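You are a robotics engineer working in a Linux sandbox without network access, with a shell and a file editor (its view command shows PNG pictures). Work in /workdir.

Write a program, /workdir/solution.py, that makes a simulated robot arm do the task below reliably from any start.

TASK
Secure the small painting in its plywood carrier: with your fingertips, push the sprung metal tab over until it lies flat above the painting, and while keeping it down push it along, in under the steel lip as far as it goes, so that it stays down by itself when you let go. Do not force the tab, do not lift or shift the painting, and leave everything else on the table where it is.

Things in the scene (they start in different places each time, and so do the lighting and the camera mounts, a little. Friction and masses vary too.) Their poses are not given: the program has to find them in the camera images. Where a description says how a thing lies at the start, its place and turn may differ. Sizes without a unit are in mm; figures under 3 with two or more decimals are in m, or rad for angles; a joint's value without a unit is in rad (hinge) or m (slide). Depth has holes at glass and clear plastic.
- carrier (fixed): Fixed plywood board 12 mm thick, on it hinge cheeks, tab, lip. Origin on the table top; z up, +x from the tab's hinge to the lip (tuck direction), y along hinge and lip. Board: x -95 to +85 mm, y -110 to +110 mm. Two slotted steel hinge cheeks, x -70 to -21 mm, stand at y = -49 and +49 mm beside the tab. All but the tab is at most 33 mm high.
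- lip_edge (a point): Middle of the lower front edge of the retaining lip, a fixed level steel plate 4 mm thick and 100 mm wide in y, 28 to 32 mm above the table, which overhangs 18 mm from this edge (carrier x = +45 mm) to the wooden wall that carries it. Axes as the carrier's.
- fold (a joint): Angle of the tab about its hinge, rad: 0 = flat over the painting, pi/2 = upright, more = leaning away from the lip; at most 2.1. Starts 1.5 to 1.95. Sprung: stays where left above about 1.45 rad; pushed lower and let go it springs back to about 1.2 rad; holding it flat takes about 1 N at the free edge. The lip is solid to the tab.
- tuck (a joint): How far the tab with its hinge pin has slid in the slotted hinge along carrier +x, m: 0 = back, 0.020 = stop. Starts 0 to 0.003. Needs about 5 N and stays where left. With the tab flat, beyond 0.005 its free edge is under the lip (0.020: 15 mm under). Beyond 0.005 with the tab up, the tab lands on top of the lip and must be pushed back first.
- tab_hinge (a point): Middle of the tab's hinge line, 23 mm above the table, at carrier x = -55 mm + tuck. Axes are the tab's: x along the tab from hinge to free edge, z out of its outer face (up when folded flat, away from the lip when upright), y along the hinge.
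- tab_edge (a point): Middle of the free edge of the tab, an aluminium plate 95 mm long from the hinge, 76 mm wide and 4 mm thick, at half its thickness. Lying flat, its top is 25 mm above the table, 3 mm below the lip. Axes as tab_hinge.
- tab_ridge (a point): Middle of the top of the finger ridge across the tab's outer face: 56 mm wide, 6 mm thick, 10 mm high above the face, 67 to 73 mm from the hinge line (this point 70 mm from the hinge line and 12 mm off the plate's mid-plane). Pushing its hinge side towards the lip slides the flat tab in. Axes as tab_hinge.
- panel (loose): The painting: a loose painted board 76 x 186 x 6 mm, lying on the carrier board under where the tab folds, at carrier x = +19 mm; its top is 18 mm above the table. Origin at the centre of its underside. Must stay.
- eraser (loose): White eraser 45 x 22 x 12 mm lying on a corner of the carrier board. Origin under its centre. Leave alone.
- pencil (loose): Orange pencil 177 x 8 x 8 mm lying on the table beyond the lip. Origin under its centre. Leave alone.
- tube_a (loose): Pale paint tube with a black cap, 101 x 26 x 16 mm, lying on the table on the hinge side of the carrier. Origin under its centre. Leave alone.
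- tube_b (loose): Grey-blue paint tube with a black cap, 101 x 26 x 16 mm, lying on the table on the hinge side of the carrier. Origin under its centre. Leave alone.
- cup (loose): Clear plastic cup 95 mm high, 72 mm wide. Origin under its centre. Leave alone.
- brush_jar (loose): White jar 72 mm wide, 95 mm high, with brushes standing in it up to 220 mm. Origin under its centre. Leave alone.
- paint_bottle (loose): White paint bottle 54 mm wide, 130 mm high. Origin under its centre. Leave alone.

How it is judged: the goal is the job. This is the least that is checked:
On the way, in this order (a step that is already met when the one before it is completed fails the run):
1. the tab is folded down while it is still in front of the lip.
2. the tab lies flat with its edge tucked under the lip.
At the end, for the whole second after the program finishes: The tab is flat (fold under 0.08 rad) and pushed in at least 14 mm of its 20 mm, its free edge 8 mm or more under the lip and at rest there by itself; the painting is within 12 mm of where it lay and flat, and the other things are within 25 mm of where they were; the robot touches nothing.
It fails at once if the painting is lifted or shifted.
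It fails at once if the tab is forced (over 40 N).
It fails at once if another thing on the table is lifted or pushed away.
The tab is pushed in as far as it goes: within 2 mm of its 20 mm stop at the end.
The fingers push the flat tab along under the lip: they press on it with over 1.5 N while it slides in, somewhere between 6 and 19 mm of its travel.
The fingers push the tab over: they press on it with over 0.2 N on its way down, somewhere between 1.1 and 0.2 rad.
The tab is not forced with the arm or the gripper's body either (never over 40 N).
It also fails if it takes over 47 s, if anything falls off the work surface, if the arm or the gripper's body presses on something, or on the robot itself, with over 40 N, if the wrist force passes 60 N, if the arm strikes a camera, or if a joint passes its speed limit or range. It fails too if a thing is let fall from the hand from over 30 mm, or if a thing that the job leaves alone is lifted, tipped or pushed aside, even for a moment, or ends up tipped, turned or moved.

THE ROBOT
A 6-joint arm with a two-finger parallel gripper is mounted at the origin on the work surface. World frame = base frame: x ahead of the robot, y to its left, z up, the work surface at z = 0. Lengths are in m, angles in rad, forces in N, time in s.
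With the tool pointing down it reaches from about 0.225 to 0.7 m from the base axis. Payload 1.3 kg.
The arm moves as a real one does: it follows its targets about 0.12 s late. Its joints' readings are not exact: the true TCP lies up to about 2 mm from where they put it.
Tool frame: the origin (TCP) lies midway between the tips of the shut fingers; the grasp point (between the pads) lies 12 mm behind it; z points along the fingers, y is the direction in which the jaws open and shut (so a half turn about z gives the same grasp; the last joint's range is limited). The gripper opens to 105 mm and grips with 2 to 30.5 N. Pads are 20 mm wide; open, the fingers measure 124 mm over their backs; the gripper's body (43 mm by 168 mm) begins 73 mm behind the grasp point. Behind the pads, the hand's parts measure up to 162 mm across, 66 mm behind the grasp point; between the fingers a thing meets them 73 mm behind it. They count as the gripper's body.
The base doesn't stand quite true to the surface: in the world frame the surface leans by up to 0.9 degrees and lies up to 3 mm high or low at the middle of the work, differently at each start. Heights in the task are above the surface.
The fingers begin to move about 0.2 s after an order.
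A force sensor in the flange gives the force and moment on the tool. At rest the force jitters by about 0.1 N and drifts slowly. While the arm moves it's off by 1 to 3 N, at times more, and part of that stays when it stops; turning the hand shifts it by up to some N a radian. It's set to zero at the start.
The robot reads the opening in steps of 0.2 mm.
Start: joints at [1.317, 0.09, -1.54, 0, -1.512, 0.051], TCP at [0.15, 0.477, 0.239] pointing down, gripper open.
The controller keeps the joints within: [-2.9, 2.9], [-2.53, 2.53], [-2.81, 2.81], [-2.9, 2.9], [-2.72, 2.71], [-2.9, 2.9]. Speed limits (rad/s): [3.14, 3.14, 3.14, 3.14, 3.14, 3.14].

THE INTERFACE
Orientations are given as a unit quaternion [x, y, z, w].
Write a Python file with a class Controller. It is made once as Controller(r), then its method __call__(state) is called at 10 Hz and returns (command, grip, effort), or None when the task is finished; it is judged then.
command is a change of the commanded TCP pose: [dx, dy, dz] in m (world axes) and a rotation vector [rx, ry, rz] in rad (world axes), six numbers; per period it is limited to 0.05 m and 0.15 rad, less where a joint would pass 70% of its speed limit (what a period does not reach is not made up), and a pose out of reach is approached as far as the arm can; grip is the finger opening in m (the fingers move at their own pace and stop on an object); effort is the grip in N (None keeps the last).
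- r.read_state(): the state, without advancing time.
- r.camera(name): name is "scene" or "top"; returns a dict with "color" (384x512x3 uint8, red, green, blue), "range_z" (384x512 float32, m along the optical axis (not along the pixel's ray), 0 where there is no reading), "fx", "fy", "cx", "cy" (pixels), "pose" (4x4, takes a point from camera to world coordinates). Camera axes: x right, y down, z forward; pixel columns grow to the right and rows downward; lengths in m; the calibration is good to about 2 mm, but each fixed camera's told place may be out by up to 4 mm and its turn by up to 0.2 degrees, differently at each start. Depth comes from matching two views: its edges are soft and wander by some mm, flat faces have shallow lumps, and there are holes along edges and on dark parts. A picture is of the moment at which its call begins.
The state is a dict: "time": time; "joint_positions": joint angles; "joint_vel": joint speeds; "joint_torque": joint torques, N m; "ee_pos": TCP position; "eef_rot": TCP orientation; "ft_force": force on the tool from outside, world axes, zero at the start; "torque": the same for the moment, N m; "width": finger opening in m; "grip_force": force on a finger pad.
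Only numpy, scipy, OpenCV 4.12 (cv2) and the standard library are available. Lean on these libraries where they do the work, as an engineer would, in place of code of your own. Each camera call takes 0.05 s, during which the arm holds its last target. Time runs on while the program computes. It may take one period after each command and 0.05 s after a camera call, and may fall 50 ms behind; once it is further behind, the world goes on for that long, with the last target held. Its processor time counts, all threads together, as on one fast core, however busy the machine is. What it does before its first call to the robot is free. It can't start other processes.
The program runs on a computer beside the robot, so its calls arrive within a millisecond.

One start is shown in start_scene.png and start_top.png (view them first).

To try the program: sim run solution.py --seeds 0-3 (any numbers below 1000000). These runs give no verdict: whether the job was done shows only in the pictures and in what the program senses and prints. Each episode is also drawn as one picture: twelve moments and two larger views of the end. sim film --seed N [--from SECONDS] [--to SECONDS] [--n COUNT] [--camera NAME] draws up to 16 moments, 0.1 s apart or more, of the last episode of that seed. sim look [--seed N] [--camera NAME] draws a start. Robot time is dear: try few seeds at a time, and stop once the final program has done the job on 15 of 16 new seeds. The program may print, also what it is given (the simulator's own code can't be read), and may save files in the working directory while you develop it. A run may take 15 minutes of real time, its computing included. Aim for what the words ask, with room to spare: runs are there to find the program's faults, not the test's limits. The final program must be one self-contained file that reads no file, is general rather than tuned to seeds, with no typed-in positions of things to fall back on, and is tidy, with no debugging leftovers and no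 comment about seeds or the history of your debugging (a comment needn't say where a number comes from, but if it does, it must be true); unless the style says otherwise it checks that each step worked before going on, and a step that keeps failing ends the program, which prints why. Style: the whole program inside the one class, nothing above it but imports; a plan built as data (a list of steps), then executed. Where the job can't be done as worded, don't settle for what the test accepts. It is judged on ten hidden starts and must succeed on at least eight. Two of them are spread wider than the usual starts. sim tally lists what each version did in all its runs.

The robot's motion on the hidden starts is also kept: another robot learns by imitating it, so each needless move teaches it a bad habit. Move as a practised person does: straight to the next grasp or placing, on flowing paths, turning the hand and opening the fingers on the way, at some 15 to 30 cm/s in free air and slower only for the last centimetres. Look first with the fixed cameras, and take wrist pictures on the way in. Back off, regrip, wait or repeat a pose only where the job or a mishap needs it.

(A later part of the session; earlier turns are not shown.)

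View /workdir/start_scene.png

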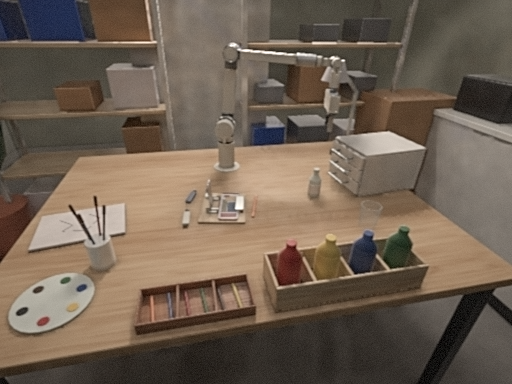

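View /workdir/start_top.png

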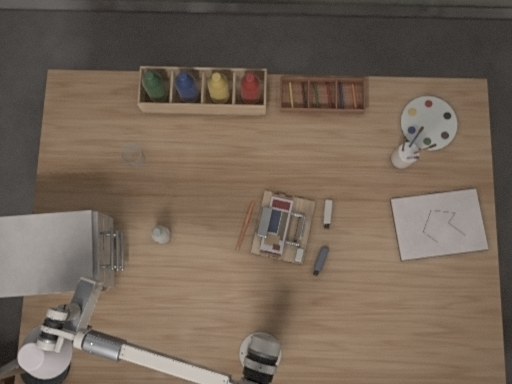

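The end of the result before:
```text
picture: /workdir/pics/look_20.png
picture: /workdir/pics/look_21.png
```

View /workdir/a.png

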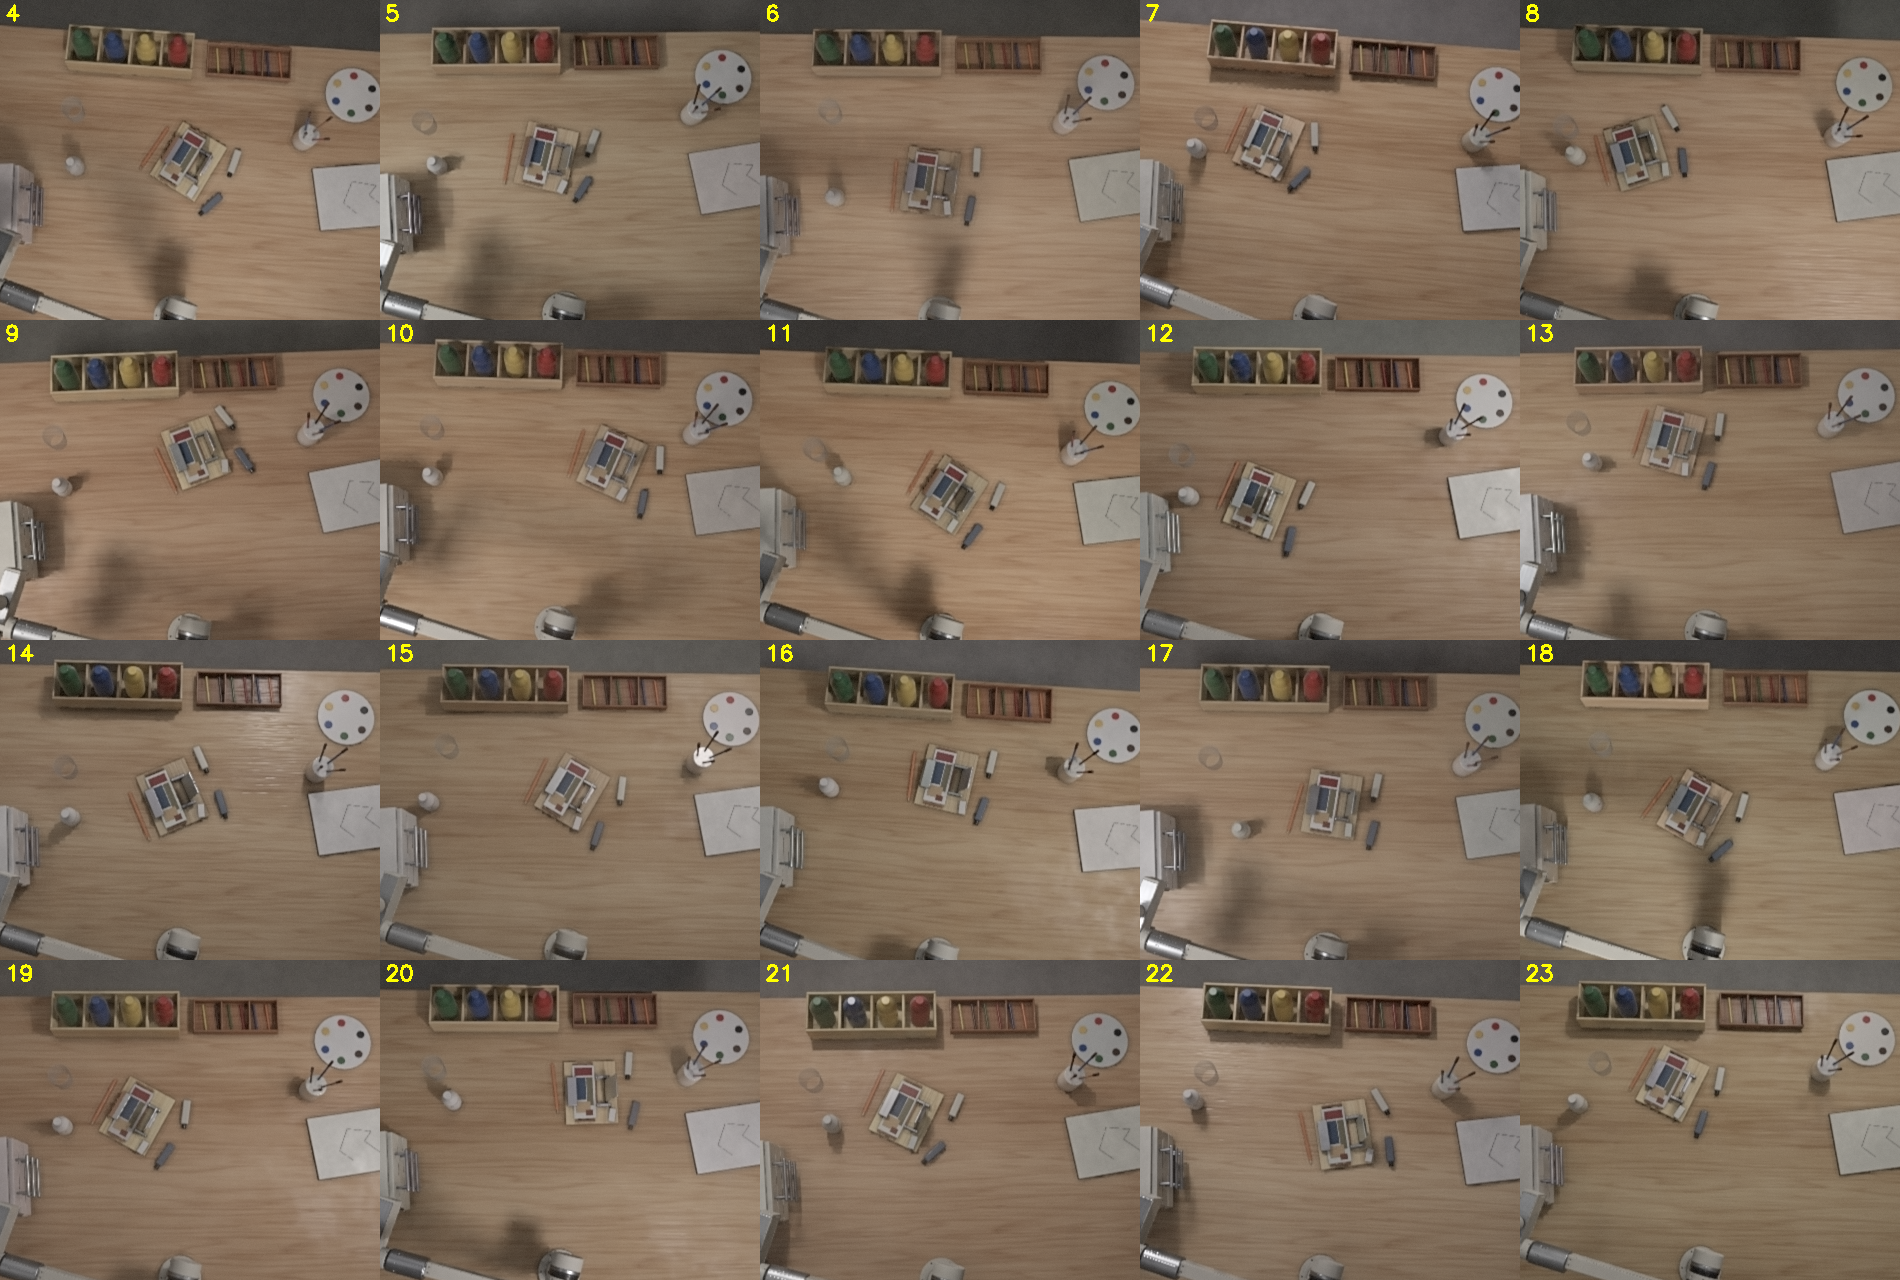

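```bash
cd /workdir; cat > solution.py <<'E'
from collections import deque
from types import SimpleNamespace

import cv2
import numpy as np
from scipy.ndimage import gaussian_filter1d
from scipy.optimize import least_squares
from scipy.spatial.transform import Rotation


class Controller:
    """Folds the carrier's tab flat with the shut fingertips and slides it in under the lip.

    The carrier is found by fitting a box model to the depth of both fixed cameras. The plan
    is a list of steps; each is a generator that yields one command per period and returns
    None if it worked, or else the reason why not. Positions and forces are in the carrier's
    frame (x towards the lip, z up) unless they are named "world". Units: m, rad, N, s.
    """

    # Boxes as (x0, x1, y0, y1, z0, z1): the carrier's in its own frame, the tab's in the hinge's.
    CARRIER_BOXES = 1e-3 * np.array([
        [-95, 85, -110, 110, 0, 12],    # board
        [-19, 57, -93, 93, 12, 18],     # painting
        [45, 75, -50, 50, 28, 32],      # lip
        [63, 75, -50, 50, 12, 28],      # wall
        [-70, -21, 45, 53, 12, 31],     # hinge cheeks
        [-70, -21, -53, -45, 12, 31],
    ])
    TAB_BOXES = 1e-3 * np.array([
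        [0, 95, -38, 38, -2, 2],        # plate
        [67, 73, -28, 28, 2, 12],       # ridge
    ])
    HINGE = np.array([-0.055, 0.0, 0.023])
    FACE = 0.002                # the tab's outer face, off its mid-plane
    TRAVEL = 0.020              # of the hinge in its slots
    START_TUCK = 0.0015         # middle of the range that the tab starts in
    START_FOLD = 1.72

    PERIOD = 0.1
    ATTEMPTS = 3
    GRIP, EFFORT = 0.0, 8.0
    WRIST_LIMIT = 2.6           # most that the last joint is asked to turn

    HALF_FINGER = 0.010
    PUSH_RADIUS = 0.052         # hinge to fingertip: short of the ridge by more than the cameras' error
    STAND_OFF = 0.022           # gap behind the standing tab on the way down
    CLEAR_HEIGHT = 0.150        # fingertips above the standing tab
    HEIGHT_DOUBT = 0.012        # the flat tab must be felt this near its expected height
    BLEND = 0.15                # time over which a path's corners are rounded
    TRAVEL_SPEED, NEAR_SPEED, FOLD_SPEED = 0.27, 0.15, 0.08
    SLIDE_SPEED, TOUCH_SPEED = 0.025, 0.015

    BUMP_FORCE = 15.0           # more than this on a path is a collision
    TOUCH_FORCE = 3.0           # above the spring's force: the tab is down
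    HOLD_FORCE = 4.5            # above the spring's force: keeps it down while it slides
    DRAG_FORCE = 11.0           # above the spring's force: enough friction to draw it back
    STOP_FORCE = 13.0           # well above what sliding takes: the tab is at its stop
    HOLD_GAIN = 1e-4            # m per period and N of error in the holding force

    def __init__(self, r):
        self.r = r
        self.history = deque(maxlen=5)
        self.fold, self.tuck = self.START_FOLD, self.START_TUCK
        self.commands = self.work()

    def __call__(self, state):
        self.history.append(state)
        command = next(self.commands, None)
        return None if command is None else (command, self.GRIP, self.EFFORT)

    # ------------------------------------------------------------------ the plan

    def work(self):
        """Looks, then executes the plan; after a failed step, lets go and plans anew."""
        if not any(self.find_carrier() for _ in range(self.ATTEMPTS)):
            print("Stopped: the carrier cannot be found in the camera images.")
            return
        state = self.r.read_state()
        self.history.append(state)
        self.target = self.position()
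        self.target_rot = Rotation.from_quat(state["eef_rot"])

        for attempt in range(self.ATTEMPTS):
            for name, action, arguments in self.plan(retry=attempt > 0):
                fault = yield from action(*arguments)
                if fault:
                    break
            else:
                print("Done: the tab stays down under the lip, pushed to its stop.")
                return
            print(f"Step '{name}' failed: {fault}.")
            if action != self.let_go:
                yield from self.let_go()
        print(f"Stopped after {self.ATTEMPTS} attempts: {fault}.")

    def plan(self, retry):
        """The steps, as (name, action, arguments), for the tab as it was last seen."""
        hinge = self.HINGE + [self.tuck, 0.0, 0.0]

        def on_face(fold):
            """Where the TCP is when the fingertips' leading corner is on the tab's face."""
            corner = Rotation.from_euler("y", -fold).apply([self.PUSH_RADIUS, 0.0, self.FACE])
            return hinge + corner - [self.HALF_FINGER, 0.0, 0.0]

        outline = [[box[i], 0.0, box[5]] for box in self.TAB_BOXES for i in (0, 1)]
        rearmost = hinge[0] + Rotation.from_euler("y", -self.fold).apply(outline)[:, 0].min()
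        behind = rearmost - self.HALF_FINGER - self.STAND_OFF
        flat = on_face(0.0)
        reach = [([behind, 0.0, self.CLEAR_HEIGHT], self.TRAVEL_SPEED),
                 ([behind, 0.0, hinge[2] + self.PUSH_RADIUS], self.NEAR_SPEED)]
        arc = [(on_face(fold), self.FOLD_SPEED) for fold in np.linspace(np.pi / 2, 0.17, 10)]
        down = [(flat - [0.0, 0.0, 2 * self.HEIGHT_DOUBT], self.TOUCH_SPEED)]
        reach, arc, down = self.flowing_path([reach, arc, down], self.hand_turn(flat))

        steps = [("reach behind the tab", self.follow, (reach,)),
                 ("push the tab over", self.follow, (arc,)),
                 ("press the tab flat", self.press, (down, flat[2]))]
        if retry and self.fold > 0.0:
            steps.append(("draw the tab back off the lip", self.draw_back, (flat[0] - self.tuck,)))
        steps += [("slide the tab under the lip", self.slide_in, ()),
                  ("let go", self.let_go, ())]
        return steps

    def hand_turn(self, goal):
        """The least turn (world rotation vector) that points the hand down, jaws along the hinge."""
        state = self.history[-1]
        here, there = state["ee_pos"], self.origin + self.axes.apply(goal)
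        swing = np.arctan2(there[1], there[0]) - np.arctan2(here[1], here[0])
        poses = [self.axes * Rotation.from_euler(axis, np.pi) for axis in "xy"]
        turns = [(pose * self.target_rot.inv()).as_rotvec() for pose in poses]

        def rank(turn):
            wrist = state["joint_positions"][5] + swing - turn[2]
            return abs(wrist) > self.WRIST_LIMIT, np.linalg.norm(turn)

        return min(turns, key=rank)

    def flowing_path(self, legs, turn=(0.0, 0.0, 0.0)):
        """One smooth path through legs of (point, speed), as a list of poses per leg.

        The hand makes its turn on the way to the first point.
        """
        points, speeds = zip(*[waypoint for leg in legs for waypoint in leg])
        points = np.array([self.target, *points])
        times = np.r_[0.0, np.cumsum(np.linalg.norm(np.diff(points, axis=0), axis=1) / speeds)]
        knots = np.c_[points, np.arange(len(points)) > 0]
        ticks = np.arange(-2 * self.BLEND, times[-1] + 2 * self.BLEND, self.PERIOD) + self.PERIOD
        samples = np.column_stack([np.interp(ticks, times, column) for column in knots.T])
        samples = gaussian_filter1d(samples, self.BLEND / self.PERIOD, axis=0, mode="nearest")
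        poses = [(row[:3], Rotation.from_rotvec(row[3] * np.asarray(turn)) * self.target_rot)
                 for row in samples]
        ends = np.searchsorted(ticks, times[np.cumsum([len(leg) for leg in legs[:-1]], dtype=int)])
        return [poses[a:b] for a, b in zip([0, *ends], [*ends, None])]

    # ------------------------------------------------------------------ the steps

    def follow(self, poses):
        """Follows a path on which nothing but the tab's spring should push back."""
        for pose in poses:
            if np.linalg.norm(self.force()) > self.BUMP_FORCE:
                return "the hand bumped into something"
            yield self.move(*pose)
        if np.linalg.norm(self.position() - self.target) > 0.05:
            return "the arm did not get there"
        return None

    def press(self, poses, flat_height):
        """Goes down until the tab stops giving way."""
        self.spring_force = np.median([self.force(i) for i in range(len(self.history))], axis=0)
        for pose in poses:
            above = self.position()[2] - flat_height
            stalled = -self.velocity()[2] < 0.5 * self.TOUCH_SPEED
            if stalled and self.load()[2] > self.TOUCH_FORCE:
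                return None if above < self.HEIGHT_DOUBT else "the tab stopped before it was flat"
            if above < -self.HEIGHT_DOUBT:
                break
            yield self.move(*pose)
        return "the flat tab was not felt"

    def draw_back(self, back_x):
        """Drags the tab back by friction, since after a mishap it may have landed on the lip."""
        while self.position()[0] > back_x - 0.004 and not self.at_stop(-1):
            if self.target[0] < back_x - self.TRAVEL:
                return "the fingers did not move back"
            gripping = self.load()[2] > 0.7 * self.DRAG_FORCE
            if self.target[2] < self.HINGE[2] - 2 * self.HEIGHT_DOUBT:
                return "the fingers lost the tab"
            yield self.shove(-self.SLIDE_SPEED * gripping, self.DRAG_FORCE)
        return None

    def slide_in(self):
        """Holds the tab down and pushes it along until it goes no further."""
        ridge_at_stop = self.HINGE[0] + self.TRAVEL + self.TAB_BOXES[1, 0]
        while not self.at_stop(+1):
            if self.position()[0] > ridge_at_stop + 0.005 or self.target[0] > ridge_at_stop + 0.02:
                return "the tab's stop was not felt"
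            if np.linalg.norm(self.load()) > 2 * self.STOP_FORCE:
                return "the tab would have to be forced"
            yield self.shove(self.SLIDE_SPEED, self.HOLD_FORCE)
        return None

    def let_go(self):
        """Eases off so as not to drag the tab, lifts clear, and sees whether it stays down."""
        here = self.position()
        path, = self.flowing_path([[
            (here + [-0.002, 0.0, 0.001], 1.5 * self.SLIDE_SPEED),
            (here + [-0.006, 0.0, 0.012], self.FOLD_SPEED),
            ([here[0] - 0.012, here[1], self.CLEAR_HEIGHT], self.TRAVEL_SPEED)]])
        for pose in path:
            yield self.move(*pose)
        self.find_tab()
        return "the tab sprang up again" if self.fold > 0.0 else None

    # ------------------------------------------------------------------ moving and feeling

    def move(self, point, rotation):
        """The command that takes the commanded pose to the given one."""
        shift = self.axes.apply(point - self.target)
        turn = (rotation * self.target_rot.inv()).as_rotvec()
        self.target, self.target_rot = point, rotation
        return np.r_[shift, turn]

    def shove(self, speed, hold_force):
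        """The command that goes along the tab while pressing down on it with the given force."""
        rise = np.clip(self.HOLD_GAIN * (self.load()[2] - hold_force), -0.001, 0.001)
        return self.move(self.target + [speed * self.PERIOD, 0.0, rise], self.target_rot)

    def at_stop(self, direction):
        return (-direction * self.load()[0] > self.STOP_FORCE
                and direction * self.velocity()[0] < 0.3 * self.SLIDE_SPEED)

    def position(self):
        return self.axes.apply(self.history[-1]["ee_pos"] - self.origin, inverse=True)

    def velocity(self):
        before, now = self.history[-2], self.history[-1]
        shift = self.axes.apply(now["ee_pos"] - before["ee_pos"], inverse=True)
        return shift / (now["time"] - before["time"])

    def force(self, index=-1):
        return self.axes.apply(np.array(self.history[index]["ft_force"]), inverse=True)

    def load(self):
        """The force beyond that of the spring and the sensor's offset."""
        return self.force() - self.spring_force

    # ------------------------------------------------------------------ seeing

    def find_carrier(self):
        """Sets the carrier's frame and the tab's angle; False if the model fits nowhere."""
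        top, scene = self.look("top", 4), self.look("scene", 4)
        x, y, yaw = self.search(top)
        fits = [min((self.fit(top, x, y, yaw + flip) for flip in (0.0, np.pi)), key=lambda f: f.misfit)]
        if fits[0].misfit > 0.006 or not 1.1 < fits[0].fold < 2.2:
            return False
        second = self.fit(scene, *fits[0].origin[:2], fits[0].yaw)
        if np.linalg.norm(second.origin - fits[0].origin) < 0.03 and abs(second.yaw - fits[0].yaw) < 0.1:
            fits.append(second)

        # The cameras' mounts err independently, so their mean is better than either;
        # the surface's nominal height of zero counts as one more reading.
        self.fits = fits
        self.origin = np.mean([f.origin for f in fits], axis=0)
        self.origin[2] *= len(fits) / (len(fits) + 1)
        self.axes = Rotation.concatenate([f.axes for f in fits]).mean()
        self.fold = np.mean([f.fold for f in fits])
        return True

    def find_tab(self):
        """Sets the tab's fold (zero if it is down) and tuck to those that best explain new pictures."""
        depths = [self.look(f.camera, 1).depth[f.window] for f in self.fits]

        def misfit(joints):
            errors = [self.render(f, f.origin, f.axes, *joints) - d for f, d in zip(self.fits, depths)]
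            return sum(np.minimum(np.abs(e), 0.02).sum() for e in errors)

        self.fold, self.tuck = min(((fold, tuck) for fold in [0.0, *np.arange(1.0, 2.11, 0.1)]
                                    for tuck in np.linspace(0.0, self.TRAVEL, 5)), key=misfit)

    def look(self, camera, count):
        """Mean depth of some frames, with each pixel's ray and point in the world."""
        frames = [self.r.camera(camera) for _ in range(count)]
        depths = np.array([frame["range_z"] for frame in frames])
        readings = np.count_nonzero(depths, axis=0)
        depth = depths.sum(axis=0) / np.maximum(readings, 1)
        lens, pose = frames[0], np.asarray(frames[0]["pose"])
        rows, columns = np.indices(depth.shape)
        rays = np.dstack([(columns - lens["cx"]) / lens["fx"], (rows - lens["cy"]) / lens["fy"],
                          np.ones(depth.shape)]) @ pose[:3, :3].T
        points = pose[:3, 3] + rays * depth[..., None]
        valid = (readings > count / 2) & (points[..., 2] > -0.03)
        return SimpleNamespace(camera=camera, eye=pose[:3, 3], rays=rays, depth=depth,
                               points=points, valid=valid)

    @staticmethod
    def table_plane(points):
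        """(a, b, c) of the surface z = a x + b y + c, ignoring what lies on it."""
        points = points[np.abs(points[:, 2]) < 0.025]
        design, heights = np.c_[points[:, :2], np.ones(len(points))], points[:, 2]
        plane = np.array([0.0, 0.0, np.median(heights)])
        for band in (0.012, 0.008, 0.006, 0.005):
            inside = np.abs(heights - design @ plane) < band
            plane = np.linalg.lstsq(design[inside], heights[inside], rcond=None)[0]
        return plane

    def search(self, view):
        """Rough (x, y, yaw) of the carrier, by matching its relief to the table's height map."""
        cell, half, extent, ceiling = 0.005, 28, 0.9, 0.05
        points = view.points[view.valid]
        points = points[np.hypot(points[:, 0], points[:, 1]) < extent]
        plane = self.table_plane(points[::7])
        heights = np.minimum(points[:, 2] - points[:, :2] @ plane[:2] - plane[2], ceiling)
        shape = (round(2 * extent / cell),) * 2
        cells = np.ravel_multi_index(((points[:, :2] + extent) / cell).astype(int).T, shape)
        total, count = (cv2.GaussianBlur(np.bincount(cells, w, np.prod(shape)).reshape(shape), (0, 0), 0.8)
                        for w in (heights, np.ones(len(heights))))
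        relief = np.float32(total / np.maximum(count, 1e-3))

        x, y = cell * np.mgrid[-half:half + 1, -half:half + 1]
        standing_tab = [self.HINGE[0] - 0.02, self.HINGE[0], *self.TAB_BOXES[0, 2:4], 0.0, ceiling]
        model = np.float32(np.max([z1 * ((x0 < x) & (x < x1) & (y0 < y) & (y < y1))
                                   for x0, x1, y0, y1, _, z1 in [*self.CARRIER_BOXES, standing_tab]], axis=0))
        model = cv2.GaussianBlur(model, (0, 0), 1.0)
        matches = []
        for degrees in range(0, 360, 8):
            turned = cv2.warpAffine(model, cv2.getRotationMatrix2D((half, half), degrees, 1.0), model.shape)
            cost, _, (column, row), _ = cv2.minMaxLoc(cv2.matchTemplate(relief, turned, cv2.TM_SQDIFF))
            centre = (np.array([row, column]) + half + 0.5) * cell - extent
            matches.append((cost, *centre, np.radians(degrees)))
        return min(matches)[1:]

    def fit(self, view, x, y, yaw):
        """Refines the carrier's pose and the tab's angle against one camera's depth."""
        distance = np.hypot(view.points[..., 0] - x, view.points[..., 1] - y)
        plane = self.table_plane(view.points[view.valid & (distance > 0.15) & (distance < 0.28)])
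        lean = Rotation.from_rotvec([plane[1], -plane[0], 0.0])
        near = view.valid & (distance < 0.15) & (view.points[..., 2] < 0.14)
        left, top, width, height = cv2.boundingRect(np.uint8(near))
        window = np.s_[top:top + height, left:left + width]
        fit = SimpleNamespace(camera=view.camera, eye=view.eye, rays=view.rays[window], window=window)

        def frame(x, y, rise, yaw):
            return np.array([x, y, plane @ [x, y, 1.0] + rise]), lean * Rotation.from_euler("z", yaw)

        def errors(p):
            return (self.render(fit, *frame(*p[:4]), p[4], self.START_TUCK) - view.depth[window])[near[window]]

        # The rendering changes pixel by pixel, so derivatives are taken over steps of about that size.
        steps = np.array([0.002, 0.002, 0.001, 0.02, 0.04])

        def jacobian(p):
            return np.column_stack([errors(p + step) - errors(p - step) for step in np.diag(steps)]) / (2 * steps)

        best = least_squares(errors, [x, y, 0.0, yaw, self.START_FOLD], jacobian, loss="cauchy",
                             f_scale=0.006, x_scale=steps, max_nfev=15, ftol=1e-3)
        fit.origin, fit.axes = frame(*best.x[:4])
        fit.yaw, fit.fold = best.x[3:]
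        fit.misfit = np.minimum(np.abs(best.fun), 0.02).mean()
        return fit

    def render(self, view, origin, axes, fold, tuck):
        """The depth that the camera would read of table, carrier and tab, with its soft edges."""
        eye = axes.apply(view.eye - origin, inverse=True)
        rays = axes.as_matrix().T @ view.rays.reshape(-1, 3).T
        depth = self.cast(eye, rays, self.CARRIER_BOXES, -eye[2] / rays[2])
        to_tab = Rotation.from_euler("y", fold).as_matrix()
        depth = self.cast(to_tab @ (eye - self.HINGE - [tuck, 0.0, 0.0]), to_tab @ rays, self.TAB_BOXES, depth)
        return cv2.GaussianBlur(depth.reshape(view.rays.shape[:2]), (0, 0), 1.0)

    @staticmethod
    def cast(eye, rays, boxes, depth):
        """Shortens each ray's depth to the first box that it hits."""
        for box in boxes:
            low, high = (box[0::2] - eye)[:, None] / rays, (box[1::2] - eye)[:, None] / rays
            enter, leave = np.minimum(low, high).max(axis=0), np.maximum(low, high).min(axis=0)
            depth = np.where(enter < np.minimum(leave, depth), enter, depth)
        return depth
E
cat > offline.py <<'E'
import pickle,sys,glob,time,numpy as np
from solution import Controller
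class R:
    def __init__(s,d): s.d=d; s.i=0
    def camera(s,n): s.i+=1; return s.d[n][s.i%len(s.d[n])]
    def read_state(s): return s.d['state']
for f in sorted(glob.glob('data/s*.pkl')):
    r=R(pickle.load(open(f,'rb'))); c=Controller(r); t=time.time()
    g=c.search(c.look('top',3)); top=c.look('top',3)
    print(f,np.round(g,3),[round(c.fit(top,g[0],g[1],g[2]+k).misfit,4) for k in(0,np.pi)])
    t=time.time(); ok=c.find_carrier(); print('  ',ok,round(time.time()-t,2),[(np.round([*k.origin,k.yaw,k.fold,k.misfit],4).tolist()) for k in c.fits])
    t=time.time(); c.find_tab(); print('  tab',c.fold,c.tuck,round(time.time()-t,2))
E
OMP_NUM_THREADS=1 python3 offline.py
cat > logwrap.txt <<'E'

Base=Controller
import pickle,time as _t
class Controller(Base):
    VERBOSE=True
    def __init__(self,r):
        super().__init__(r); self.ph=''
    def plan(self,retry):
        st=super().plan(retry)
        print('fits',[np.round([*k.origin,k.yaw,k.fold,k.misfit],4).tolist() for k in self.fits],self.fold,self.tuck)
        for s in st:
            self.ph=s[0][:8]; self.n=0; yield s
    def find_tab(self):
        super().find_tab(); print('seen',self.fold,self.tuck)
    def __call__(self,s):
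        c=super().__call__(s)
        if c is not None:
            self.n+=1
            if not self.ph.startswith('reach') or self.n%5==0:
                f=lambda v,k=1:' '.join('%6.1f'%(x*k) for x in v)
                print('%-8s %5.2f cmd %s pos %s F %s'%(self.ph,s['time'],f(self.target,1e3),f(self.position(),1e3),f(self.force())), (np.round(s['joint_positions'],3).tolist(),np.round(s['ee_pos'],4).tolist()) if self.ph.startswith('reach') or self.n==1 else '')
        return c
E
cat solution.py logwrap.txt > dbg.py
```

```text
data/s0.pkl [ 0.592 -0.108  0.977] [np.float64(0.0031), np.float64(0.0048)]
   True 0.22 [[0.5882, -0.1083, 0.0027, 1.0112, 1.6911, 0.0032], [0.5807, -0.1131, 0.0083, 1.0087, 1.6991, 0.0026]]
  tab 1.7000000000000006 0.0 0.06
data/s1.pkl [0.568 0.102 2.094] [np.float64(0.0029), np.float64(0.0048)]
   True 0.2 [[0.5669, 0.0958, -0.0021, 2.0795, 1.5162, 0.0029], [0.5672, 0.0859, -0.0026, 2.07, 1.5264, 0.0032]]
  tab 1.5000000000000004 0.0 0.06
data/s2.pkl [ 0.608 -0.062  1.117] [np.float64(0.0033), np.float64(0.0048)]
   True 0.21 [[0.6062, -0.0639, 0.0038, 1.0969, 1.7394, 0.0035], [0.5959, -0.0627, -0.0035, 1.0885, 1.7467, 0.003]]
  tab 1.7000000000000006 0.0 0.06
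data/s3.pkl [ 0.548 -0.007  1.676] [np.float64(0.0032), np.float64(0.0047)]
   True 0.21 [[0.5441, -0.0085, -0.0006, 1.6754, 1.6795, 0.0032], [0.5439, -0.0104, -0.0013, 1.658, 1.5997, 0.0031]]
  tab 1.6000000000000005 0.0 0.06
```

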